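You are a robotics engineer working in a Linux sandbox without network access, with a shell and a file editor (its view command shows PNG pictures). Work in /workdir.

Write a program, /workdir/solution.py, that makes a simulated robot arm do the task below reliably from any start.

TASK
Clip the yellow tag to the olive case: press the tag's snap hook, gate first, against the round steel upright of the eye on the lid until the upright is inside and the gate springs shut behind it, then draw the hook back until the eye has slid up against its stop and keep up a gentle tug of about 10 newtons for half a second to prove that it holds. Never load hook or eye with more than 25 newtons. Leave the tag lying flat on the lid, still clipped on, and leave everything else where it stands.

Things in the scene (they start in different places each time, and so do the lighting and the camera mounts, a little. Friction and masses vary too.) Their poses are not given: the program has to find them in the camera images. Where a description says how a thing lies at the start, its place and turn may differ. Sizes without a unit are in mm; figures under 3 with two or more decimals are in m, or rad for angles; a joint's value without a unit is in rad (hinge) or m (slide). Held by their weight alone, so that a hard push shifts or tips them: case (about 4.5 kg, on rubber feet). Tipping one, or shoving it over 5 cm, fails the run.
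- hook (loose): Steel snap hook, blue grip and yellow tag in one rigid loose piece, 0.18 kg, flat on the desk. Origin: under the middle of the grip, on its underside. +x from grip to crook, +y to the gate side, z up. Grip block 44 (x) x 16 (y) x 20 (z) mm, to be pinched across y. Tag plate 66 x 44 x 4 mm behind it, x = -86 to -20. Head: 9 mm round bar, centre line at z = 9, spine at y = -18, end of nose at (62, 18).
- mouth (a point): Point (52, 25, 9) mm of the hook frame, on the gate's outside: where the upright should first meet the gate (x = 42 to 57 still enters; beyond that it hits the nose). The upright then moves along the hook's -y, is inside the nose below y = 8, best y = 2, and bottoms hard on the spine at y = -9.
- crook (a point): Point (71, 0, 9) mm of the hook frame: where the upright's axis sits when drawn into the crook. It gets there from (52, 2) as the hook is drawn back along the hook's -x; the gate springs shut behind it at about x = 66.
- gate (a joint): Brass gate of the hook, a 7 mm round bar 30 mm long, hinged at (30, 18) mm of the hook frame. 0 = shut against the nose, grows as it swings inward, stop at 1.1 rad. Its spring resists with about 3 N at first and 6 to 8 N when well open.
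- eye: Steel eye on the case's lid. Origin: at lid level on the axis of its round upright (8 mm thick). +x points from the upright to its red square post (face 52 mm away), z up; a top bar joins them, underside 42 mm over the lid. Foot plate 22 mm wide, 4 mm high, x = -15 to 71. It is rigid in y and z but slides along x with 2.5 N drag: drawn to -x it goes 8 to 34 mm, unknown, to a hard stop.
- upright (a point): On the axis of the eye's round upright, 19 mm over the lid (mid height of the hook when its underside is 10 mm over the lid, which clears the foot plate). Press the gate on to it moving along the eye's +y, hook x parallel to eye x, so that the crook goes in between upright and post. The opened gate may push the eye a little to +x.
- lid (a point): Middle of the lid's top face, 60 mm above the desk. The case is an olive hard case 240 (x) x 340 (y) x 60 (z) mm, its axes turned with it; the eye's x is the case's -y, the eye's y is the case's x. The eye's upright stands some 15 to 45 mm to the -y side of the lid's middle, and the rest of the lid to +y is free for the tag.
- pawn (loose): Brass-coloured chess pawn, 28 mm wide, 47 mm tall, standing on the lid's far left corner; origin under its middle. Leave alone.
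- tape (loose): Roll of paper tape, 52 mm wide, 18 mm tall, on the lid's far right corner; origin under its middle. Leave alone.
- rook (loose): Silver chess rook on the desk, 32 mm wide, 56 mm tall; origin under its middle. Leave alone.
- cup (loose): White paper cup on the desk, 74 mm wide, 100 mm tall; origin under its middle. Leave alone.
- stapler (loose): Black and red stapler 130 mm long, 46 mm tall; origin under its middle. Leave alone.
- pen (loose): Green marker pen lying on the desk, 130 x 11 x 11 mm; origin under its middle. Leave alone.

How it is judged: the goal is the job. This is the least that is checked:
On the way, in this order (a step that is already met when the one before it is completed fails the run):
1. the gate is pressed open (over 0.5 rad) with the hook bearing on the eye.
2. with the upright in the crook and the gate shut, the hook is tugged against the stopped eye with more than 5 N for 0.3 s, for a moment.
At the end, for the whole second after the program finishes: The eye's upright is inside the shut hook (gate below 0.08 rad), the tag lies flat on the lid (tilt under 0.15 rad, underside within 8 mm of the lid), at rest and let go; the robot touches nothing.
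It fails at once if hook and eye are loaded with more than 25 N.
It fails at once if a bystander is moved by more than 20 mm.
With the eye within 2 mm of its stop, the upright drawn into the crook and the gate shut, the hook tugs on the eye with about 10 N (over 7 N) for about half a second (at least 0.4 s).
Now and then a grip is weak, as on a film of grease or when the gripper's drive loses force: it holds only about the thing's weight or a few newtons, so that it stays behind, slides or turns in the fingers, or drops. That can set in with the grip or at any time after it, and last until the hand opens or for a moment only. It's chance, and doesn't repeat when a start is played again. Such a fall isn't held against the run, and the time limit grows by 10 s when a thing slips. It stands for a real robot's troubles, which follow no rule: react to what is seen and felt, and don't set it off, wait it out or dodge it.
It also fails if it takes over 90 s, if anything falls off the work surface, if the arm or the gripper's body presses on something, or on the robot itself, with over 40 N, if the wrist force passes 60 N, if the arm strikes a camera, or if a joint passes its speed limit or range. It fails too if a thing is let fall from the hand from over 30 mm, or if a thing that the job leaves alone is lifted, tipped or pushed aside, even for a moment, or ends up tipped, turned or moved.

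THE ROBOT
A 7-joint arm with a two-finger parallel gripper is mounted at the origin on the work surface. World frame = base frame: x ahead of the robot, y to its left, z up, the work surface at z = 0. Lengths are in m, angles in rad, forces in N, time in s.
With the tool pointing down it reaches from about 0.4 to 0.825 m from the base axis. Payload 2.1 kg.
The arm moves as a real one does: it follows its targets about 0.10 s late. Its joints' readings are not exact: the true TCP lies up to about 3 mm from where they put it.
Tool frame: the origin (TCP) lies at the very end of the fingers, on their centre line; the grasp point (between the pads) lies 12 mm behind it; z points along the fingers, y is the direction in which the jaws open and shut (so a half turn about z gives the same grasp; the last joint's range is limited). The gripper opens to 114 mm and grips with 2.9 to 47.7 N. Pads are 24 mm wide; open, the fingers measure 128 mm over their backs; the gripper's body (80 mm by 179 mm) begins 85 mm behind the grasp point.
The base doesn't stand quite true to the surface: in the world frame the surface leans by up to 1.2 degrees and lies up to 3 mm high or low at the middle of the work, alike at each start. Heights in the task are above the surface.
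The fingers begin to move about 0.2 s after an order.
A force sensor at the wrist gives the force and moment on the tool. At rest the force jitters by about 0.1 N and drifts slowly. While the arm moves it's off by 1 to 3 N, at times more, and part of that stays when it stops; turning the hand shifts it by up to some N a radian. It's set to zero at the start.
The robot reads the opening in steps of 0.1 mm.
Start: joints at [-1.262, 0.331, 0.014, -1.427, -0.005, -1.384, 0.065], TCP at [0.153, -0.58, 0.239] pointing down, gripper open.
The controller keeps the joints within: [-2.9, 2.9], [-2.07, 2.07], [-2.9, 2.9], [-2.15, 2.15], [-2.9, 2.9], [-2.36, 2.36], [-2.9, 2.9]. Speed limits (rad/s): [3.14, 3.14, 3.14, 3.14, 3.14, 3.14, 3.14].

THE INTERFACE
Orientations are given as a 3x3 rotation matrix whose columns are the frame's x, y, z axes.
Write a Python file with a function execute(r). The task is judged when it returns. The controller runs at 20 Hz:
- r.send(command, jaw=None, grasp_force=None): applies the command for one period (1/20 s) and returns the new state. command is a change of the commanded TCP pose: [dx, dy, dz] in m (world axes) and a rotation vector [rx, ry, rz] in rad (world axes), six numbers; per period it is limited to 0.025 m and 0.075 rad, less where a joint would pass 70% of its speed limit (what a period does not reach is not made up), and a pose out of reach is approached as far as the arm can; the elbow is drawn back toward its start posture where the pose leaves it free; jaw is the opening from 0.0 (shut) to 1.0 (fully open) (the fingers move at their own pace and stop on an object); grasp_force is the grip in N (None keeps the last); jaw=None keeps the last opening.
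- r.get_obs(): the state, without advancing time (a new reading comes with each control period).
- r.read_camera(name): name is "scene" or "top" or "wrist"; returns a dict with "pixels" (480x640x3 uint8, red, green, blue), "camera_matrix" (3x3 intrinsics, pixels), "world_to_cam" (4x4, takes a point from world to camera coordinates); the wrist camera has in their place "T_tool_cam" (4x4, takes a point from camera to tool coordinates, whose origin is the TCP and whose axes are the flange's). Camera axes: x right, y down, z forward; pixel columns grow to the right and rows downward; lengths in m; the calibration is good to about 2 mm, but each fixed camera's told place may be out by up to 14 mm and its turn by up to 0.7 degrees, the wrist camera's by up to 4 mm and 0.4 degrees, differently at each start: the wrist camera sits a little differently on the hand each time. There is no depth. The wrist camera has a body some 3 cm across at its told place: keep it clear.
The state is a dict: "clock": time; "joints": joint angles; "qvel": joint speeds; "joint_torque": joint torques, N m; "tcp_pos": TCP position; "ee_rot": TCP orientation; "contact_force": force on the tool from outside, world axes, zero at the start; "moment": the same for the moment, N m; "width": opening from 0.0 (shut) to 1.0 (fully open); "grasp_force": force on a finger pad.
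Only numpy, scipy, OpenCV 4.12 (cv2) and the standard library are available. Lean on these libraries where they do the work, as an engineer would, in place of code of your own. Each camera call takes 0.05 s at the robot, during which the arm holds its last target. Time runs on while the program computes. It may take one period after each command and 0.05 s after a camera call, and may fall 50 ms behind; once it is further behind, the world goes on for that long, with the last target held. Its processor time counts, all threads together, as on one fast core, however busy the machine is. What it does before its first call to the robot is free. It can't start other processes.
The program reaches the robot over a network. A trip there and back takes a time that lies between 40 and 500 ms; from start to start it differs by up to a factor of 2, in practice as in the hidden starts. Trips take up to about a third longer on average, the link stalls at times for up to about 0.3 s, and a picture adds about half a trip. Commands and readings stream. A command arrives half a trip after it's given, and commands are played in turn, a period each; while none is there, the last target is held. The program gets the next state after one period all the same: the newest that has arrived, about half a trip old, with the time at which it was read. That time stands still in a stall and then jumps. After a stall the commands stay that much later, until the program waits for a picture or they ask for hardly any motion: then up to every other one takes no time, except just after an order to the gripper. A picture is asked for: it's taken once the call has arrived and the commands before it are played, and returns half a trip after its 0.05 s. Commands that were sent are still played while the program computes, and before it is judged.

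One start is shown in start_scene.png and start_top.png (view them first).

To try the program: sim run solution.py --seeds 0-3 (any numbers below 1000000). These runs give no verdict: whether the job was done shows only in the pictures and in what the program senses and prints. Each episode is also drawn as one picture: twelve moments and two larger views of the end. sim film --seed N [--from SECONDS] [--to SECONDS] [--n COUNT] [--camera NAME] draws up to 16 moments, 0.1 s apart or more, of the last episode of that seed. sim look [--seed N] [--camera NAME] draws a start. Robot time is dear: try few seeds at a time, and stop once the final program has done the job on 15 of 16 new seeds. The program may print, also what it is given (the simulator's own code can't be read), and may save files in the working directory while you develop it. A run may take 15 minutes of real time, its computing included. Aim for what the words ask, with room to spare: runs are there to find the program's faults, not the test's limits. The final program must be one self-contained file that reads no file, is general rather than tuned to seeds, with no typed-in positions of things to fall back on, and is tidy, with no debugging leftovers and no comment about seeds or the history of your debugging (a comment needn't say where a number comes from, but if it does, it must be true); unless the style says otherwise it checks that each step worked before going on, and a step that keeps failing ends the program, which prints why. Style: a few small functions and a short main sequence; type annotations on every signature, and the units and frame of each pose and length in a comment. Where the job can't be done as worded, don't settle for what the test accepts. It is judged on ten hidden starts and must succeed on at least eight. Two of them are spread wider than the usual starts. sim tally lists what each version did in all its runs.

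View /workdir/start_scene.png

View /workdir/start_top.png

```bash
cd /workdir; ls -la; sim --help; sim run --help; sim film --help; sim look --help; nproc; python3 -c "import cv2,scipy,numpy;print(cv2.__version__,scipy.__version__,numpy.__version__)"
```

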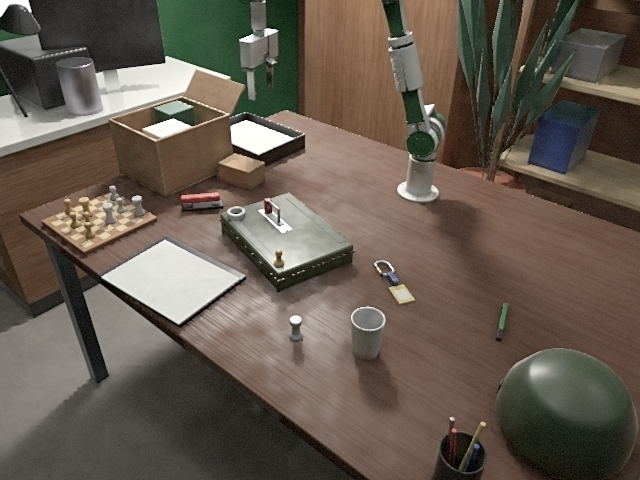

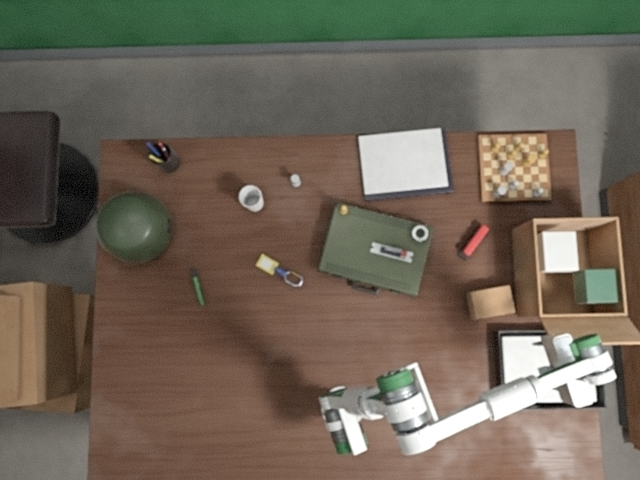

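```text
total 892
drwxr-xr-x  3 agent agent   4096 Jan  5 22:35 .
drwxr-xr-x 23 root  root    4096 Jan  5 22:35 ..
drwxr-xr-x  2 agent agent   4096 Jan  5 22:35 pics
-rw-r--r--  1 agent agent 466496 Jan  1  1970 start_scene.png
-rw-r--r--  1 agent agent 431114 Jan  1  1970 start_top.png
usage: sim [-h] {run,look,film,tally} ...

positional arguments:
  {run,look,film,tally}

options:
  -h, --help            show this help message and exit
usage: sim run [-h] [--seeds SEEDS] [--film] program

positional arguments:
  program

options:
  -h, --help     show this help message and exit
  --seeds SEEDS
  --film
usage: sim film [-h] [--seed SEED] [--from START] [--to STOP] [--n N]
                [--camera CAMERA]

options:
  -h, --help       show this help message and exit
  --seed SEED
  --from START
  --to STOP
  --n N
  --camera CAMERA
usage: sim look [-h] [--seed SEED] [--camera CAMERA]

options:
  -h, --help       show this help message and exit
  --seed SEED
  --camera CAMERA
4
4.12.0 1.16.1 2.3.5
```

```bash
cd /workdir; for s in 1 2 3 4 5 6; do sim look --seed $s --camera top; done; sim look --seed 1 --camera wrist; ls pics; sim tally
```

```text
picture: /workdir/pics/look_1.png
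picture: /workdir/pics/look_2.png
picture: /workdir/pics/look_3.png
picture: /workdir/pics/look_4.png
picture: /workdir/pics/look_5.png
picture: /workdir/pics/look_6.png
picture: /workdir/pics/look_7.png
look_1.png
look_2.png
look_3.png
look_4.png
look_5.png
look_6.png
look_7.png
no runs yet
```

```bash
cd /workdir; python3 -c "
import cv2,numpy as np
I=[cv2.imread(f'pics/look_{i}.png') for i in range(1,8)]
print([i.shape for i in I])
cv2.imwrite('m.png',np.vstack([np.hstack(I[:3]),np.hstack(I[3:6])]))"
```

View /workdir/m.png

View /workdir/pics/look_7.png

```text
[(480, 640, 3), (480, 640, 3), (480, 640, 3), (480, 640, 3), (480, 640, 3), (480, 640, 3), (480, 640, 3)]
```

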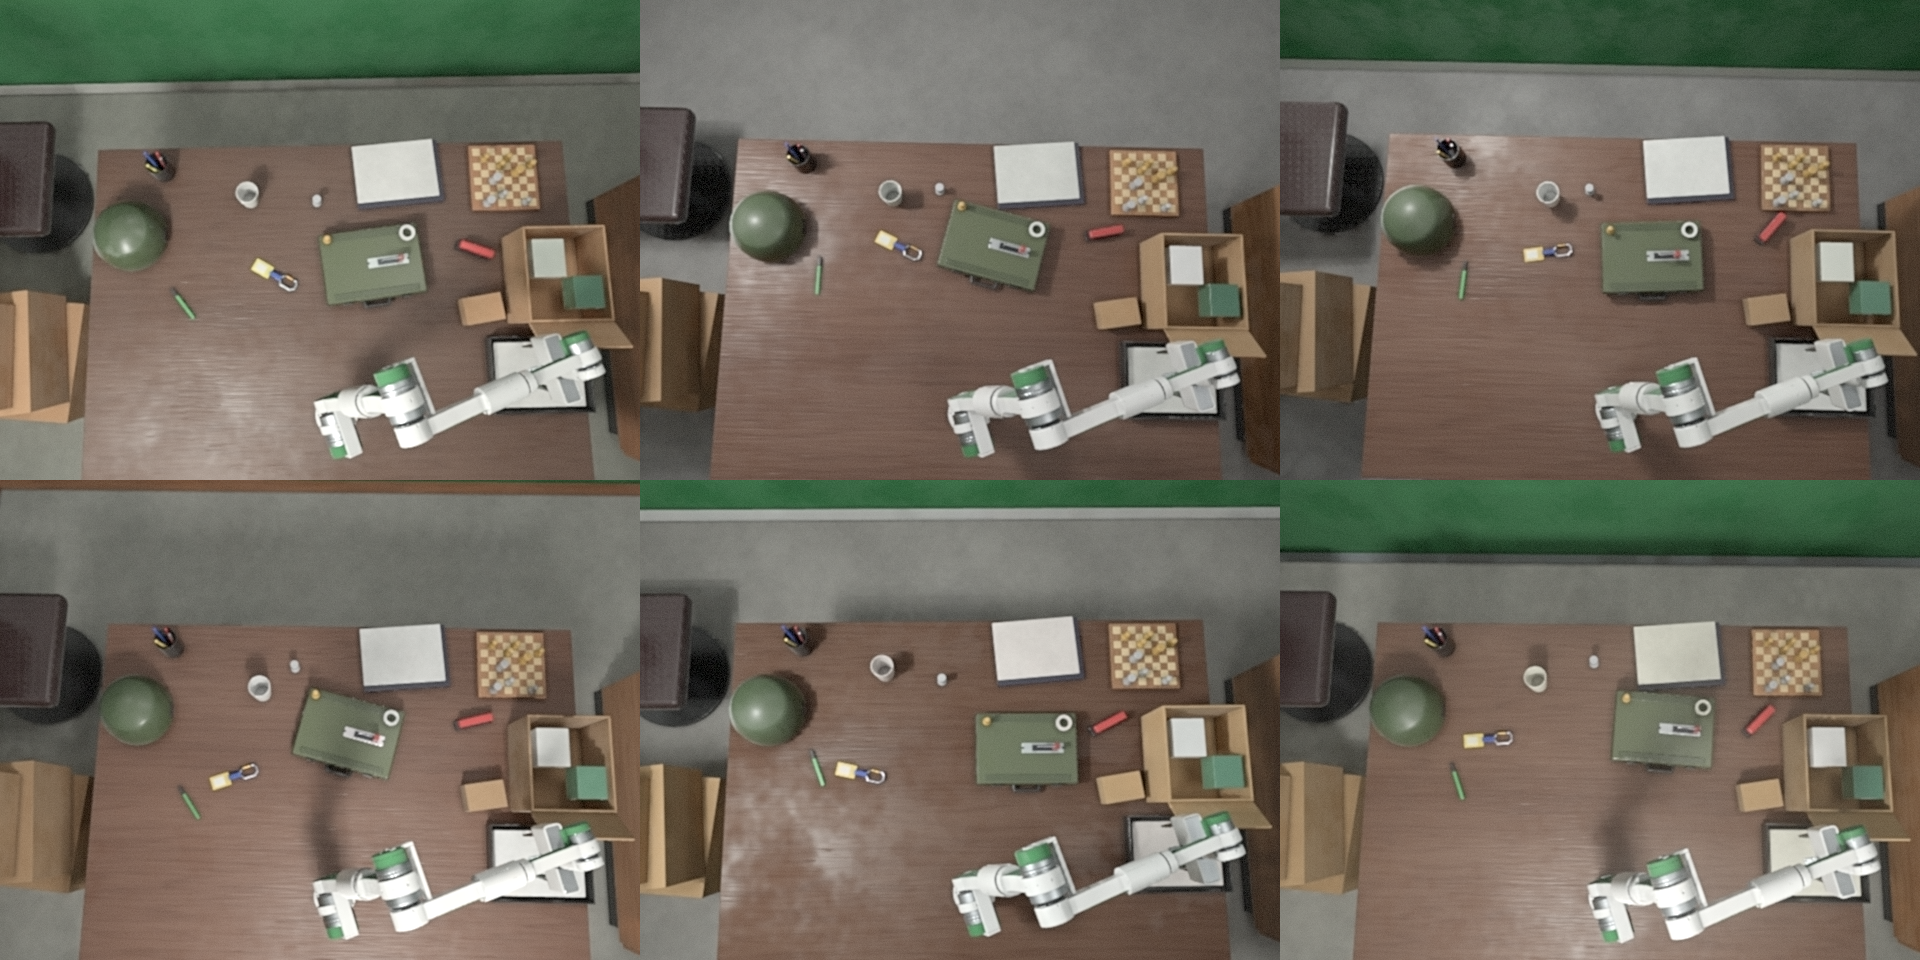

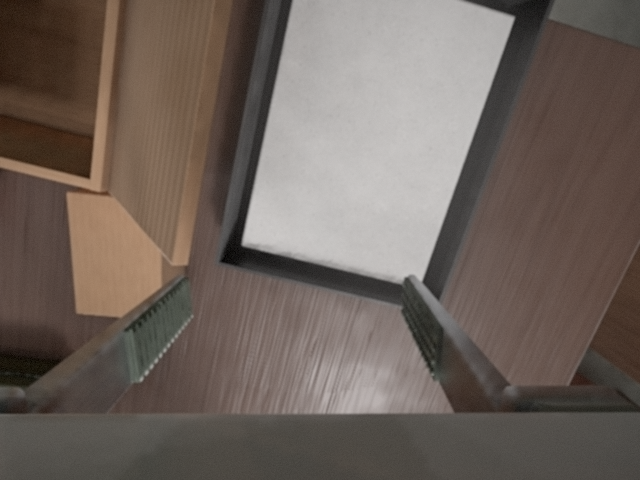

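```bash
cd /workdir; mkdir -p d; cat > p0.py <<'E'
import numpy as np, pickle
def execute(r):
    np.set_printoptions(precision=4,suppress=True)
    o=r.get_obs(); print(o)
    D={}
    for c in ('top','scene','wrist'):
        d=r.read_camera(c); D[c]=d; print(c,r.get_obs()['clock'],{k:v for k,v in d.items() if k!='pixels'})
    pickle.dump(D,open('d/p0.pk','wb'))
    for i in range(25):
        o=r.send([0,0,0.004 if i<8 else 0,0,0,0]); print(i,o['clock'],o['tcp_pos'],o['contact_force'])
E
sim run p0.py --seeds 1; ls d
```

```text
seed 1: ran (3.1 s)
  peaks (forces smoothed over 0.04 s; joint_speed as a share of its limit): {'wrist_N': 0.78, 'joint_speed': 0.06}
  printed:
    {'clock': 0.0, 'joints': array([-1.2603,  0.3347,  0.0174, -1.4314, -0.0045, -1.3837,  0.068 ]), 'qvel': array([-0.0095,  0.004 , -0.0016, -0.0023,  0.0028,  0.0001,  0.0014]), 'joint_torque': array([ -0.4172, -19.3435,  -1.1535,  10.0672,  -0.5144,  -0.2579,
             0.0411]), 'tcp_pos': array([ 0.1553, -0.5781,  0.2341]), 'ee_rot': array([[ 0.2569, -0.9664, -0.0014],
           [-0.9664, -0.2569,  0.0082],
           [-0.0083, -0.0008, -1.    ]]), 'contact_force': array([0., 0., 0.]), 'moment': array([ 0.0026, -0.0059,  0.0017]), 'grasp_force': 0.0, 'width': 0.9998238506253302}
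    top 0.1333 {'camera_matrix': array([[519.8466,   0.    , 325.3527],
           [  0.    , 519.8466, 250.4424],
           [  0.    ,   0.    ,   1.    ]]), 'world_to_cam': array([[-0.0195, -0.9998, -0.0079,  0.0603],
           [-0.9849,  0.0206, -0.1717,  0.5354],
           [ 0.1718,  0.0044, -0.9851,  1.739 ],
           [ 0.    ,  0.    ,  0.    ,  1.    ]])}
    scene 0.3 {'camera_matrix': array([[527.7062,   0.    , 324.7822],
           [  0.    , 527.7062, 237.7422],
           [  0.    ,   0.    ,   1.    ]]), 'world_to_cam': array([[-0.6201,  0.7845, -0.0047,  0.2987],
           [ 0.4771,  0.3724, -0.796 , -0.2288],
           [-0.6227, -0.4959, -0.6052,  1.7737],
           [ 0.    ,  0.    ,  0.    ,  1.    ]])}
    wrist 0.4667 {'camera_matrix': array([[352.9559,   0.    , 324.1338],
           [  0.    , 352.9559, 241.9319],
           [  0.    ,   0.    ,   1.    ]]), 'T_tool_cam': array([[ 0.0004, -0.9692, -0.2464,  0.0745],
           [ 1.    ,  0.0006, -0.0008,  0.0119],
           [ 0.0009, -0.2464,  0.9692, -0.1789],
           [ 0.    ,  0.    ,  0.    ,  1.    ]])}
    0 0.5167 [ 0.1553 -0.578   0.234 ] [-0.315   0.2758 -0.2172]
    1 0.5667 [ 0.1553 -0.578   0.2341] [0.1904 0.2386 0.099 ]
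    2 0.6167 [ 0.1552 -0.5774  0.2341] [ 0.0369  0.213  -0.681 ]
    3 0.6667 [ 0.1548 -0.5766  0.2357] [-0.3911  0.4532 -1.1247]
    4 0.7167 [ 0.1549 -0.5772  0.2394] [ 0.2554  0.1732 -1.1488]
    5 0.7667 [ 0.1548 -0.5781  0.2444] [ 0.3105  0.5512 -0.4495]
    6 0.8167 [ 0.1544 -0.5788  0.2493] [-0.097   0.3954 -0.4922]
    7 0.8667 [ 0.1541 -0.5791  0.254 ] [ 0.0855  0.1596 -0.463 ]
    8 0.9167 [ 0.1537 -0.5794  0.2586] [-0.1181  0.0966 -0.3786]
    9 0.9667 [ 0.1532 -0.5797  0.2632] [ 0.3553  0.3412 -0.3471]
    10 1.0083 [ 0.1528 -0.58    0.2667] [-0.1759 -0.207   0.5102]
    11 1.0583 [ 0.1525 -0.5804  0.2693] [-0.0953 -0.3568  0.4441]
    12 1.1083 [ 0.1524 -0.5803  0.2702] [-0.1848  0.2428 -0.0286]
    13 1.1667 [ 0.1525 -0.5801  0.2702] [-0.077   0.2599 -0.3132]
    14 1.2083 [ 0.1526 -0.5801  0.2702] [ 0.3373  0.0796 -0.5551]
    15 1.2667 [ 0.1526 -0.58    0.2702] [ 0.1411 -0.0736  0.1553]
    16 1.3083 [ 0.1527 -0.58    0.2702] [0.3368 0.1136 0.0505]
    17 1.3667 [ 0.1528 -0.58    0.2702] [-0.0105 -0.0308 -0.051 ]
    18 1.4167 [ 0.1528 -0.58    0.2702] [ 0.2453  0.1606 -0.3651]
    19 1.4667 [ 0.1529 -0.5801  0.2703] [ 0.3058  0.26   -0.1612]
    20 1.5167 [ 0.1529 -0.5802  0.2704] [-0.0795  0.1034 -0.184 ]
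    21 1.5583 [ 0.1529 -0.5802  0.2704] [-0.1214 -0.0464 -0.0905]
    22 1.6083 [ 0.1529 -0.5802  0.2704] [ 0.0773 -0.0537 -0.3514]
    23 1.6667 [ 0.1529 -0.5802  0.2704] [ 0.2757  0.0318 -0.1223]
    24 1.7083 [ 0.1529 -0.5802  0.2704] [ 0.2019  0.0609 -0.3144]
seed 1 drawn, picture: /workdir/pics/film_1_1.png
1 run
p0.pk
```

```bash
cd /workdir; cat > p1.py <<'E'
import numpy as np, pickle
from scipy.spatial.transform import Rotation as Ro
def down(y): return np.array([[np.cos(y),np.sin(y),0],[np.sin(y),-np.cos(y),0],[0,0,-1]])
def bp(d,uv,z):
    T=np.linalg.inv(d['world_to_cam']); v=T[:3,:3]@np.linalg.solve(d['camera_matrix'],[uv[0],uv[1],1]); return T[:3,3]+v*(z-T[2,3])/v[2]
def execute(r):
    np.set_printoptions(precision=4,suppress=True)
    top=r.read_camera('top'); D=[]; L=[]
    e=bp(top,(383,261),0.06); h=bp(top,(277,276),0.02); t=bp(top,(262,267),0.004)
    hy=np.arctan2(*(h-t)[1::-1]); print(e,h,hy)
    o=r.get_obs(); S={'p':o['tcp_pos'].copy(),'R':o['ee_rot'].copy()}
    def go(p,yaw,T,jaw=None):
        n=int(T*20); dp=np.array(p)-S['p']; dr=Ro.from_matrix(down(yaw)@S['R'].T).as_rotvec()
        s=np.linspace(0,1,n+1); s=np.diff(s**3*(10-15*s+6*s*s))
        for k in list(s)+[0]*14:
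            o=r.send(np.r_[dp*k,dr*k],jaw); S['p']=S['p']+dp*k; L.append((S['p'].copy(),o))
        S['R']=down(yaw); print(o['clock'],o['tcp_pos']-S['p'],Ro.from_matrix(o['ee_rot']@S['R'].T).as_rotvec(),o['joints'],o['contact_force'])
    def shot():
        d=r.read_camera('wrist'); d['obs']=r.get_obs(); D.append(d)
    go([0.2,-0.5,0.3],-1.31,1.2)
    go([e[0],e[1]+0.04,0.22],-1.45,2.5); shot()
    go([e[0],e[1]+0.04,0.14],-1.45,1); shot()
    go([e[0]-0.06,e[1]+0.04,0.14],-1.45,1); shot()
    go([e[0]+0.06,e[1]+0.04,0.14],-1.45,1.2); shot()
    go([e[0]-0.04,e[1]+0.06,0.14],-1.45,1.2)
    go([e[0]-0.04,e[1]+0.06,0.085],-1.45,1); shot()
    go([e[0]-0.04,e[1]+0.06,0.16],-1.45,1)
    go([h[0],h[1],0.16],hy,2.5); shot()
    go([h[0],h[1],0.08],hy,1); shot()
    go([h[0],h[1],0.035],hy,1,0.4); shot()
    pickle.dump((top,D,L),open('d/p1.pk','wb'))
E
sim run p1.py --seeds 1; python3 -c "
import cv2,numpy as np,pickle
top,D,L=pickle.load(open('d/p1.pk','rb'))
I=[d['pixels'][...,::-1] for d in D]+[cv2.resize(top['pixels'][190:340,240:440,::-1],(640,480),interpolation=cv2.INTER_CUBIC)]
cv2.imwrite('m.png',np.vstack([np.hstack(I[i:i+3]) for i in (0,3,6)]))"
```

View /workdir/m.png

```text
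seed 1: ran (25.15 s)
  peaks (forces smoothed over 0.04 s; joint_speed as a share of its limit): {'wrist_N': 0.64, 'joint_speed': 0.33}
  printed:
    [ 0.4937 -0.1455  0.06  ] [0.4549 0.2186 0.02  ] -2.1432434848966113
    2.025 [-0.0024 -0.0023  0.0045] [-0.0098 -0.0018 -0.0023] [-1.1436  0.1769  0.0211 -1.4748 -0.0064 -1.4804  0.19  ] [ 0.0446  0.0084 -0.1179]
    5.225 [-0.0025 -0.0026  0.0045] [-0.0087 -0.0001 -0.0028] [-0.3304  0.1089  0.2137 -1.7332 -0.0329 -1.3009  1.3437] [-0.0174  0.045   0.0149]
    7.1083 [-0.0033 -0.0021  0.0038] [-0.0085  0.0015 -0.002 ] [-0.2082  0.1861  0.0818 -1.8339 -0.0263 -1.1228  1.3356] [0.1694 0.4158 0.0945]
    8.9833 [-0.0031 -0.0021  0.0045] [-0.0087 -0.0009 -0.0021] [-0.141   0.0817 -0.0147 -1.9551 -0.0081 -1.1026  1.3001] [-0.0709  0.2447 -0.1828]
    11.0583 [-0.0024 -0.0022  0.0046] [-0.0087 -0.0003 -0.0022] [-0.1243  0.3123  0.003  -1.6714 -0.0104 -1.1565  1.3349] [ 0.0862  0.0889 -0.1719]
    13.125 [-0.0023 -0.0022  0.0047] [-0.0088 -0.0017 -0.0024] [-0.055   0.1198 -0.0541 -1.913  -0.0023 -1.1063  1.3447] [0.3568 0.2791 0.1387]
    14.825 [-0.0027 -0.0022  0.0044] [-0.0086  0.0002 -0.0021] [-0.0407  0.1866 -0.0715 -1.9771  0.0057 -0.9777  1.3379] [ 0.0728 -0.2029  0.1084]
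    16.6833 [-0.0024 -0.0022  0.0045] [-0.0087 -0.0001 -0.0021] [-0.0312  0.1055 -0.0792 -1.881  -0.0003 -1.1544  1.3423] [ 0.0728 -0.0217 -0.2001]
    19.8917 [-0.0024 -0.0022  0.0045] [-0.0068  0.0053 -0.0023] [ 0.4737  0.1761  0.0547 -1.7956 -0.0138 -1.1782  2.6785] [-0.3515  0.1806 -0.4515]
    21.7583 [-0.0032 -0.0027  0.004 ] [-0.0075  0.0067 -0.0021] [ 0.5232  0.2665 -0.0015 -1.8856 -0.0033 -0.999   2.6689] [-0.3567  0.1971  0.1731]
    23.6417 [-0.0029 -0.0025  0.0042] [-0.0072  0.0061 -0.0021] [ 0.547   0.3303 -0.0297 -1.922   0.0082 -0.8983  2.6589] [-0.447   0.0368  0.1141]
seed 1 drawn, picture: /workdir/pics/film_2_1.png
1 run
```

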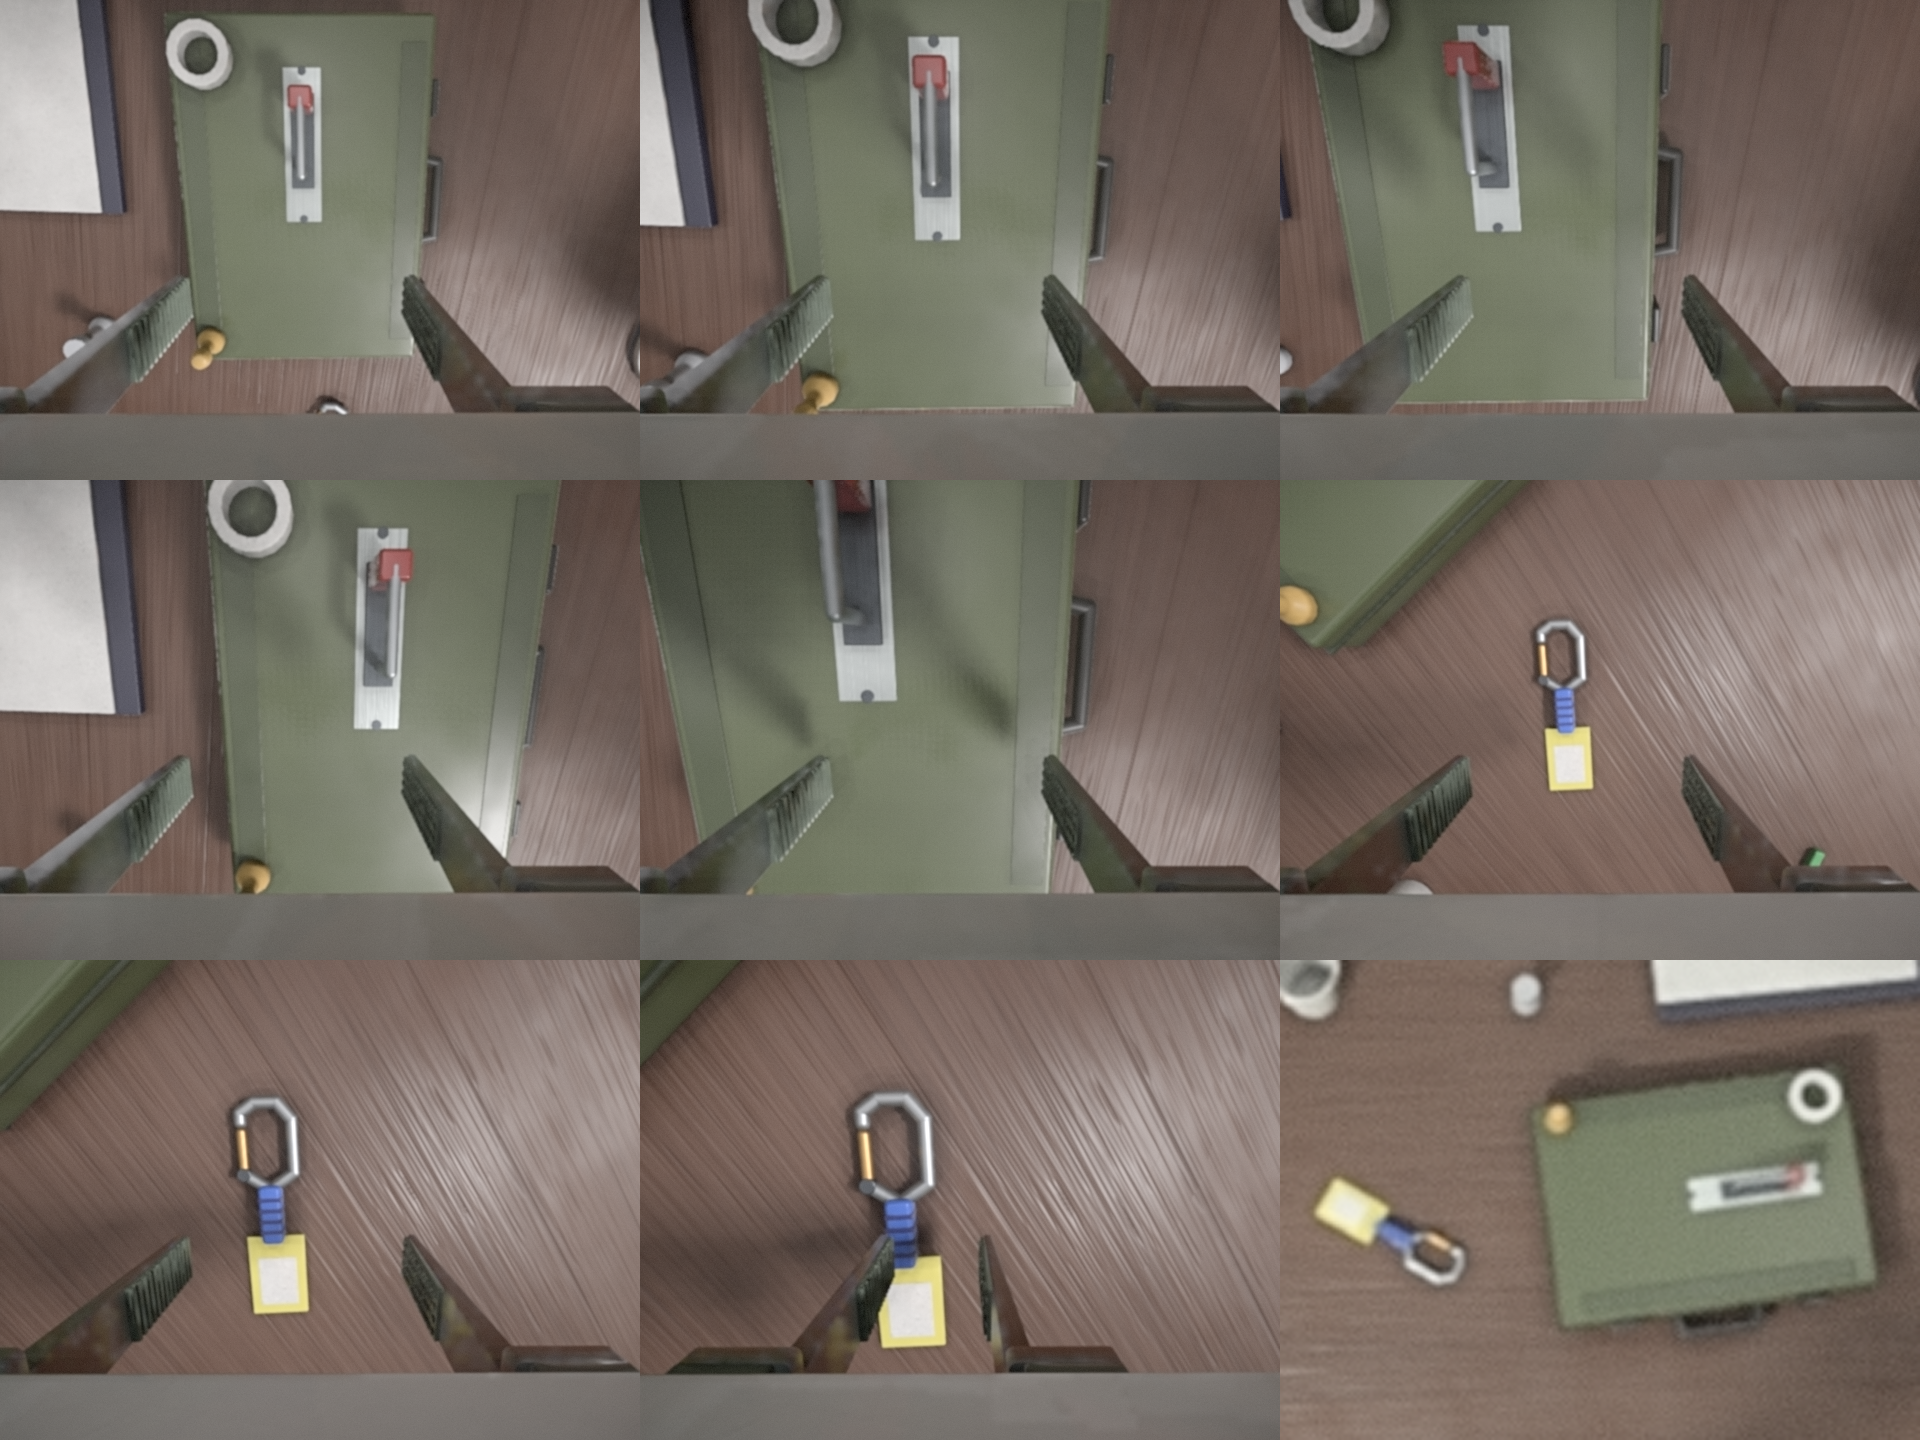

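```bash
cd /workdir; cat > z.py <<'E'
import cv2,numpy as np,pickle
top,D,L=pickle.load(open('d/p1.pk','rb'))
def crop(i,x,y,w=110,h=250,s=4):
    I=cv2.resize(D[i]['pixels'][y:y+h,x:x+w,::-1],None,fx=s,fy=s,interpolation=cv2.INTER_CUBIC)
    return I
cv2.imwrite('m.png',np.hstack([crop(1,240,10),crop(2,150,10),crop(3,330,10),crop(7,200,125,h=250)]))
E
python3 z.py
```

View /workdir/m.png

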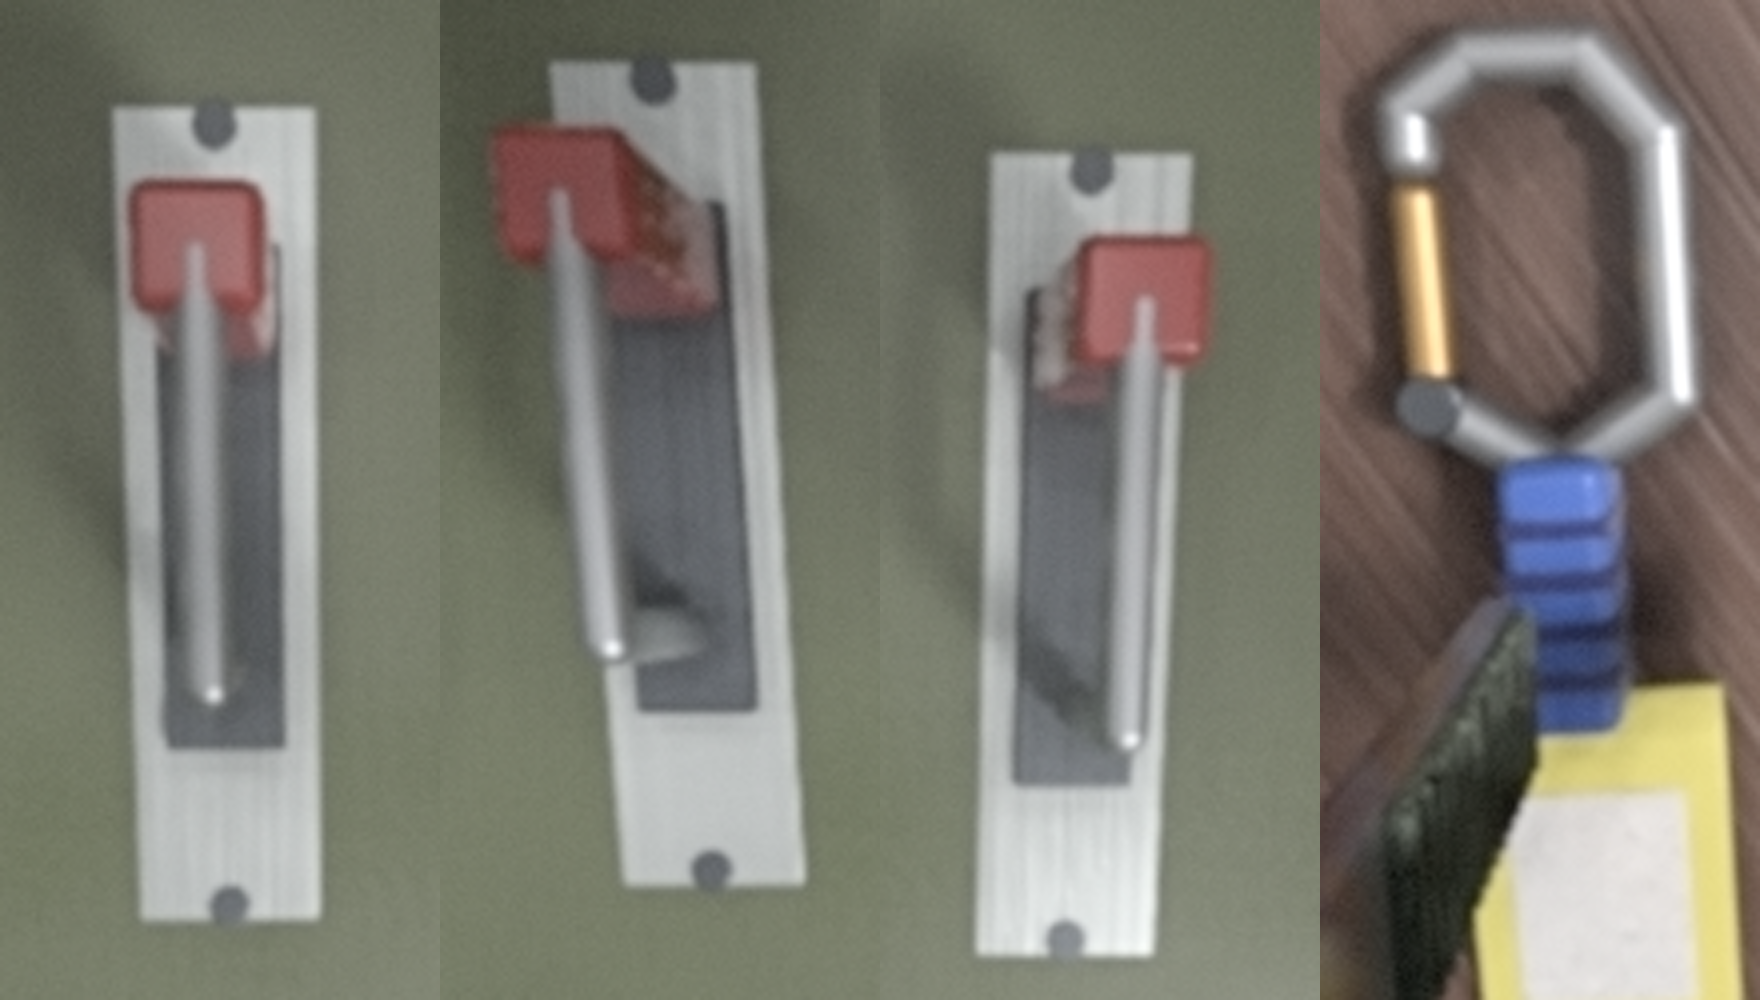

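```bash
cd /workdir; cat > t.py <<'E'
import cv2,numpy as np,pickle
np.set_printoptions(precision=1,suppress=True)
top,D,L=pickle.load(open('d/p1.pk','rb'))
def P(d):
    T=np.eye(4);T[:3,:3]=d['obs']['ee_rot'];T[:3,3]=d['obs']['tcp_pos']
    return d['camera_matrix']@np.linalg.inv(T@d['T_tool_cam'])[:3]
off=[(240,10),(150,10),(330,10),(200,125)]
def px(k,u,v): return (off[k][0]+(u-440*k+.5)/4-.5, off[k][1]+(v+.5)/4-.5)
def tri(pts):
    A=[]
    for k,p in enumerate(pts):
        if p is None: continue
        u,v=px(k,*p);M=P(D[k+1]);A+=[u*M[2]-M[0],v*M[2]-M[1]]
    A=np.array(A);x=np.linalg.lstsq(A[:,:3],-A[:,3],rcond=None)[0];return x*1000,(A@np.r_[x,1])/.25
F=dict(rFL=[(112,107),(550,62),(991,153)],rFR=[(316,107),(756,62),(1193,153)],rBL=[(141,920),(625,886),(976,956)],rBR=[(321,919),(806,885),(1154,956)],
fBL=[(166,748),(638,711),(1013,784)],fBR=[(285,747),(758,710),(1131,784)],pFL=[(130,182),(493,127),(1080,237)],pFR=[(263,182),(625,127),(1213,237)],pBR=[(266,313),(636,258),(1209,365)],tip=[(210,690),(606,645),(1129,735)])
X={k:tri(v) for k,v in F.items()}
ex=X['rFL'][0]+X['rFR'][0]-X['rBL'][0]-X['rBR'][0];ex/=np.linalg.norm(ex);ey=np.cross([0,0,1],ex);R=np.c_[ex,ey,np.cross(ex,ey)]
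o=(X['fBL'][0]+X['fBR'][0])/2+R@[15,0,-4];print(o,ex*100)
for k,(x,e) in X.items(): print(k,(x-o)@R,e)
def bp(u,v,z):
    M=P(D[7]);u,v=px(3,u,v);A=np.array([u*M[2]-M[0],v*M[2]-M[1]]);return np.r_[np.linalg.solve(A[:,:2],-A[:,3]-A[:,2]*z),z]*1000
for z0 in (0,):
  H=np.array([bp(*p,0.009+z0) for p in [(1428,407),(1414,150),(1410,112),(1470,57),(1585,55),(1662,135),(1676,400),(1560,465),(1417,185),(1428,377)]])
  ex=H[1]-H[0];print(np.linalg.norm(ex));ex/=np.linalg.norm(ex);R=np.c_[ex,np.cross([0,0,1],ex)]
  print((H-H[0])@R+[30,18])
for n,i,u,v in [('tag',6,254,315),('label',6,278,320),('blue',6,271,245),('gate',6,241,190),('desk',6,350,200),('desk',6,480,200),('lid',1,350,200),('rail',1,298,215),('foot',1,305,150),('red',1,280,70),('bar',1,291,130)]:
    p=D[i]['pixels'][v-1:v+2,u-1:u+2];print(n,p.mean((0,1)),cv2.cvtColor(p,cv2.COLOR_RGB2HSV).mean((0,1)),cv2.cvtColor(p,cv2.COLOR_RGB2LAB).mean((0,1))-[0,128,128])
E
python3 t.py
```

```text
[ 506.5 -164.6   59. ] [ 12.1 -99.3  -0. ]
rFL [91.9 17.   2. ] [-0.3 -0.1  0.1  0.8  0.3 -0.7]
rFR [ 91.9 -17.2   1.8] [-0.3 -0.2  0.1  0.8  0.3 -0.7]
rBL [-48.3  17.1   1.9] [-0.4 -0.2  0.2  0.5  0.2 -0.3]
rBR [-48.3 -17.3   1.8] [-0.3 -0.3  0.1  0.5  0.2 -0.1]
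fBL [-15.  11.   4.] [-0.4  0.   0.1  0.7  0.3 -0.7]
fBR [-15. -11.   4.] [-0.4 -0.1  0.1  0.6  0.3 -0.6]
pFL [68.7  8.2 48.9] [-0.2 -0.1  0.   0.6  0.2 -0.5]
pFR [ 68.4 -10.3  49.8] [-0.2 -0.1  0.   0.6  0.2 -0.5]
pBR [ 51.5 -10.6  50.5] [-0.2  0.1  0.   0.4  0.2 -0.5]
tip [-1.2 -1.4 50.3] [-0.3 -0.1  0.   0.8  0.2 -0.8]
37.918968837640044
[[ 30.   18. ]
 [ 67.9  18. ]
 [ 73.3  18.3]
 [ 81.    9.3]
 [ 81.4  -7.1]
 [ 70.5 -18. ]
 [ 31.5 -19.5]
 [ 21.2  -1.7]
 [ 62.9  17.8]
 [ 34.6  17.8]]
tag [233.  223.7 142.9] [ 27.   98.6 233. ] [224.9  -8.3  40.6]
label [230.2 227.7 225.8] [ 12.9   4.8 230.2] [231.4   0.6   1. ]
blue [102.  127.2 202.4] [112.4 126.7 202.4] [139.2  11.8 -41.8]
gate [209.9 175.  126.8] [ 17.4 101.6 209.9] [187.3   6.   29.6]
desk [137.3 119.8 113.9] [  7.9  43.7 137.3] [131.9   5.8   5.9]
desk [178.3 165.3 161.6] [  6.9  24.  178.3] [175.7   4.    3.8]
lid [117.  122.8 101.6] [ 38.3  44.2 122.8] [128.8  -6.   11. ]
rail [188.1 191.8 190.8] [ 82.    4.7 191.8] [197.3  -1.6   0. ]
foot [88.2 91.2 93.8] [103.7  15.2  93.8] [98.2 -0.4 -1.8]
red [152.  103.1 102.6] [  0.6  82.8 152. ] [124.1  19.9   8.4]
bar [155.6 157.7 159.1] [102.    5.6 159.1] [165.7  -0.6  -1. ]
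```

```bash
cd /workdir; cat > vis.py <<'E'
from typing import Any, NamedTuple, Sequence

import cv2
import numpy as np
from scipy.optimize import least_squares
from scipy.spatial.transform import Rotation

Array = np.ndarray
Pose = np.ndarray


class Part(NamedTuple):
    tint: tuple[float, float, float]
    low: tuple[float, float, float]
    high: tuple[float, float, float]


class View(NamedTuple):
    lab: Array
    camera: Array


TAG = Part((0, -1 / 30, 1 / 30), (-0.086, -0.022, 0.002), (-0.020, 0.022, 0.004))
GRIP = Part((0, 0, -1 / 35), (-0.022, -0.008, 0.010), (0.022, 0.008, 0.019))
GATE = Part((0, 1 / 60, 1 / 30), (0.035, 0.0145, 0.009), (0.062, 0.0215, 0.009))
FOOT = Part((-1 / 25, 0, 0), (-0.015, -0.011, 0.003), (0.071, 0.011, 0.004))
POST = Part((0, 1 / 25, 0), (0.052, -0.009, 0.049), (0.069, 0.009, 0.049))
RAIL = Part((1 / 40, 0, -1 / 20), (-0.048, -0.017, 0.002), (0.092, 0.017, 0.002))
LID = Part((0, -1 / 10, 0), (-0.200, -0.120, 0.0), (0.140, 0.120, 0.0))
HOOK = (TAG, GRIP, GATE)
EYE = (FOOT, POST)


def pose(place: Sequence[float], turn: Sequence[float] = (0, 0, 0)) -> Pose:
    out = np.eye(4)
    out[:3, :3], out[:3, 3] = Rotation.from_rotvec(turn).as_matrix(), place
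    return out


def project(camera: Array, points: Array) -> Array:
    rays = points @ camera[:, :3].T + camera[:, 3]
    return rays[:, :2] / rays[:, 2:]


def search(view, parts, centre, reach, cell):
    size = 2 * round(reach / cell) + 1
    images = [view.lab @ np.float32(part.tint) for part in parts]
    best = (-np.inf, np.eye(4))
    for yaw in np.radians(np.arange(-180, 180, 5)):
        grid = pose(centre, (0, 0, yaw)) @ pose((-reach, -reach, 0))
        score = np.zeros((size, size), np.float32)
        for part, image in zip(parts, images):
            x, y, _ = np.add(part.low, part.high) / 2
            warp = view.camera @ grid @ [[cell, 0, x], [0, cell, y], [0, 0, part.high[2]], [0, 0, 1]]
            flat = cv2.warpPerspective(image, warp, (size, size), flags=cv2.INTER_LINEAR | cv2.WARP_INVERSE_MAP, borderMode=cv2.BORDER_REPLICATE)
            inner = 2 * (np.subtract(part.high, part.low)[:2] / (2 * cell)).astype(int) + 1
            outer = inner + 4
            contrast = (cv2.blur(flat, inner) - cv2.blur(flat, outer)) / float(1 - inner.prod() / outer.prod())
            score += np.tanh(2 * contrast) / len(parts)
        _, top, _, (col, row) = cv2.minMaxLoc(score)
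        if top > best[0]:
            best = (top, grid @ pose((col * cell, row * cell, 0)))
    return best


def outline(camera, part):
    corners = np.array(np.meshgrid(*zip(part.low, part.high))).reshape(3, -1).T
    pixels = project(camera, corners)
    hull = cv2.convexHull(np.float32(pixels), returnPoints=False).ravel()
    points, normals = [], []
    for a, b in zip(hull, np.roll(hull, -1)):
        du, dv = pixels[b] - pixels[a]
        length = np.hypot(du, dv)
        for along in np.arange(3, length - 2, 2):
            points.append(corners[a] + (corners[b] - corners[a]) * along / length)
            normals.append((dv / length, -du / length))
    return np.reshape(points, (-1, 3)), np.reshape(normals, (-1, 2))


def find_edges(view, part, guess, reach):
    points, normals = outline(view.camera @ guess, part)
    pixels = project(view.camera @ guess, points)
    offsets = np.arange(-reach - 1.5, reach + 1.6, 0.25)
    lines = np.float32(pixels[:, None] + offsets[:, None] * normals[:, None])
    profile = cv2.remap(view.lab, lines, None, cv2.INTER_CUBIC, borderMode=cv2.BORDER_REPLICATE) @ part.tint
    drop = profile[:, :-12] - profile[:, 12:]
    peak = drop.argmax(axis=1)
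    seen = (drop.max(axis=1) > 0.25) & (peak > 0) & (peak < drop.shape[1] - 1)
    found = pixels + offsets[peak + 6, None] * normals
    return points[seen], normals[seen], found[seen], seen.mean()


def fit(views, parts, guess, free):
    def shifted(values):
        change = np.zeros(6)
        change[list(free)] = values
        return guess @ pose(change[:3] / 1000, change[3:] / 50)

    def misses(values):
        trial = shifted(values)
        return np.concatenate([((project(camera @ trial, p) - f) * n).sum(axis=1) for camera, (p, n, f, _) in edges])

    for reach in (10, 5, 3):
        edges = [(view.camera, find_edges(view, part, guess, reach)) for view in views for part in parts]
        res = least_squares(misses, np.zeros(len(free)), loss="cauchy", f_scale=reach / 4, ftol=1e-4)
        guess = shifted(res.x)
    return guess, [round(float(e[1][3]), 2) for e in edges], np.median(abs(res.fun))
E
cat > dv.py <<'E'
import cv2,numpy as np,pickle,time
from scipy.spatial.transform import Rotation
np.set_printoptions(precision=1,suppress=True,linewidth=200)
def tool(o):
    T=np.eye(4);T[:3,:3]=o['ee_rot'];T[:3,3]=o['tcp_pos'];return T
def mk(S,d):
    W=d['world_to_cam'] if 'world_to_cam' in d else np.linalg.inv(tool(d['obs'])@d['T_tool_cam'])
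    return S.View(cv2.cvtColor(np.float32(d['pixels'])/255,cv2.COLOR_RGB2Lab),d['camera_matrix']@W[:3])
def sh(T): return np.r_[T[:3,3]*1000,Rotation.from_matrix(T[:3,:3]).as_euler('xyz',degrees=True)]
def draw(S,d,items,s=3):
    v=mk(S,d);I=cv2.resize(d['pixels'][...,::-1],None,fx=s,fy=s,interpolation=cv2.INTER_CUBIC)
    for parts,T in items:
      for p in parts:
        for q in S.project(v.camera@T,S.outline(v.camera@T,p)[0]): cv2.circle(I,tuple(np.int32((q+.5)*s)),1,(0,255,0),-1)
        for q in S.find_edges(v,p,T,3)[2]: cv2.circle(I,tuple(np.int32((q+.5)*s)),1,(255,0,255),-1)
    return I
E
cat > t.py <<'E'
from dv import *
import vis as S
top,D,L=pickle.load(open('d/p1.pk','rb'))
for i in range(1,7):
    d=dict(top);d['pixels']=cv2.imread(f'pics/look_{i}.png')[...,::-1];v=mk(S,d);t=time.process_time()
    a=S.search(v,S.HOOK,(.55,0,0),.6,.004);b=S.search(v,S.EYE+(S.RAIL,S.LID),(.55,0,.06),.6,.004);print(a[0],sh(a[1]),b[0],sh(b[1]),time.process_time()-t)
V=[mk(S,d) for d in D]
for ids in [(0,1),(1,2),(2,3),(1,3),(0,2),(0,4),(1,)]:
    t=time.process_time();s,g=S.search(V[ids[0]],S.EYE+(S.RAIL,),(.5,-.15,.06),.05,.002);t1=time.process_time();T,q,e=S.fit([V[i] for i in ids],S.EYE,g,(0,1,2,5));print(ids,s,sh(g),sh(T),q,e,t1-t,time.process_time()-t1)
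    if ids==(2,3):E=T
for ids in [(5,),(6,),(7,),(5,6),(5,7)]:
  for fr in [(0,1,2,5),range(6)]:
    s,g=S.search(V[ids[0]],S.HOOK,(.45,.22,0),.05,.002);T,q,e=S.fit([V[i] for i in ids],S.HOOK,g,fr);print(ids,s,sh(g),sh(T),q,e)
cv2.imwrite('m.png',np.hstack([draw(S,D[2],[(S.EYE,E)])[:900,400:900],draw(S,D[4],[(S.EYE,E)])[:900,400:900],draw(S,D[6],[(S.HOOK,T)])[300:1200,600:1100],draw(S,D[7],[(S.HOOK,T)])[300:1200,600:1100]]))
E
python3 t.py
```

View /workdir/m.png

```text
0.5762571096420288 [ 457.9  228.3    0.     0.     0.  -115. ] 0.775785505771637 [ 493.8 -137.4   60.     0.     0.   -85. ] 0.5567521639999999
0.5187726020812988 [ 563.1  283.8    0.     0.     0.  -125. ] 0.8097932934761047 [ 545.8  -77.6   60.     0.     0.  -105. ] 0.5788074330000001
0.492668092250824 [542. 252.   0.   0.   0. -90.] 0.7744981050491333 [ 510. -128.   60.    0.    0.  -90.] 0.5785965719999999
0.554719090461731 [388.2 365.9   0.    0.    0.  -65. ] 0.8603314757347107 [ 518.   -57.7   60.     0.     0.  -105. ] 0.5986063100000001
0.5272216796875 [ 404.4  416.6    0.     0.     0.  -115. ] 0.8259137868881226 [ 470. -188.   60.    0.    0.  -90.] 0.6172587170000003
0.5501973032951355 [521.3 462.    0.    0.    0.  -80. ] 0.7046551704406738 [ 533.3 -191.3   60.     0.     0.   -95. ] 0.6330459339999992
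(0, 1) 0.8210854530334473 [ 507.2 -163.4   60.     0.     0.   -85. ] [ 506.9 -164.2   59.1    0.     0.   -83.7] [0.87, 0.92, 0.87, 0.93] 0.28318768640299435 0.013728095000000273 0.01638554699999961
(1, 2) 0.8265539407730103 [ 507.2 -163.4   60.     0.     0.   -85. ] [ 506.8 -164.1   58.7    0.     0.   -83.5] [0.87, 0.93, 0.77, 0.72] 0.3448490398230124 0.01382497500000035 0.016366475999999963
(2, 3) 0.7153732180595398 [ 507.2 -163.4   60.     0.     0.   -85. ] [ 506.5 -164.3   59.3    0.     0.   -83.4] [0.79, 0.72, 0.54, 0.91] 0.4166405986267136 0.014413295999999853 0.01738749700000053
(1, 3) 0.8265539407730103 [ 507.2 -163.4   60.     0.     0.   -85. ] [ 506.8 -164.4   59.6    0.     0.   -83.7] [0.86, 0.93, 0.56, 0.91] 0.2924055570842422 0.013903844999999748 0.017052796999999842
(0, 2) 0.8210854530334473 [ 507.2 -163.4   60.     0.     0.   -85. ] [ 506.6 -163.8   58.9    0.     0.   -83.3] [0.9, 0.92, 0.78, 0.71] 0.2876360466516905 0.013628384999999632 0.015452256000000553
(0, 4) 0.8210854530334473 [ 507.2 -163.4   60.     0.     0.   -85. ] [ 506.7 -164.1   57.6    0.     0.   -83.3] [0.88, 0.92, 0.75, 0.0] 0.2588556661162984 0.013160034999999404 0.01698666700000029
(1,) 0.8265539407730103 [ 507.2 -163.4   60.     0.     0.   -85. ] [ 506.9 -164.4   59.     0.     0.   -83.7] [0.87, 0.93] 0.24212701194816377 0.014012975000000871 0.010050503999999627
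(5,) 0.791274905204773 [ 473.   199.8    0.     0.     0.  -120. ] [ 469.4  196.9   10.3    0.     0.  -121.1] [0.91, 0.98, 0.87] 0.2948077711524437
(5,) 0.791274905204773 [ 473.   199.8    0.     0.     0.  -120. ] [ 469.3  196.8   10.6   -0.    -0.1 -121.1] [0.92, 0.98, 0.93] 0.2744888166908372
(6,) 0.8394067287445068 [ 473.   199.8    0.     0.     0.  -120. ] [ 470.1  197.2    5.6    0.     0.  -121.1] [0.91, 0.93, 0.93] 0.3889783012525883
(6,) 0.8394067287445068 [ 473.   199.8    0.     0.     0.  -120. ] [ 470.7  197.4    3.6    0.5    1.  -120.8] [0.91, 0.89, 0.93] 0.35091449293523425
(7,) 0.8392761945724487 [ 473.   199.8    0.     0.     0.  -120. ] [ 471.6  198.4    1.6    0.     0.  -120.8] [0.71, 0.72, 0.94] 0.4651451317331805
(7,) 0.8392761945724487 [ 473.   199.8    0.     0.     0.  -120. ] [ 472.3  198.4   -0.8    0.3    1.5 -120.3] [0.71, 0.65, 0.92] 0.3772409569313223
(5, 6) 0.791274905204773 [ 473.   199.8    0.     0.     0.  -120. ] [ 470.8  197.9    4.4    0.     0.  -121. ] [0.91, 1.0, 0.97, 0.92, 0.99, 0.93] 0.47805514080979067
(5, 6) 0.791274905204773 [ 473.   199.8    0.     0.     0.  -120. ] [ 471.3  198.     2.7    0.4    1.1 -120.8] [0.91, 1.0, 0.97, 0.92, 0.93, 0.93] 0.49848769019256584
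(5, 7) 0.791274905204773 [ 473.   199.8    0.     0.     0.  -120. ] [ 471.7  198.5    1.7    0.     0.  -120.8] [0.92, 1.0, 0.97, 0.71, 0.72, 0.94] 0.49259259861943433
(5, 7) 0.791274905204773 [ 473.   199.8    0.     0.     0.  -120. ] [ 472.   198.5    0.5    0.4    0.7 -120.6] [0.92, 1.0, 0.97, 0.72, 0.64, 0.94] 0.49018558720254624
```

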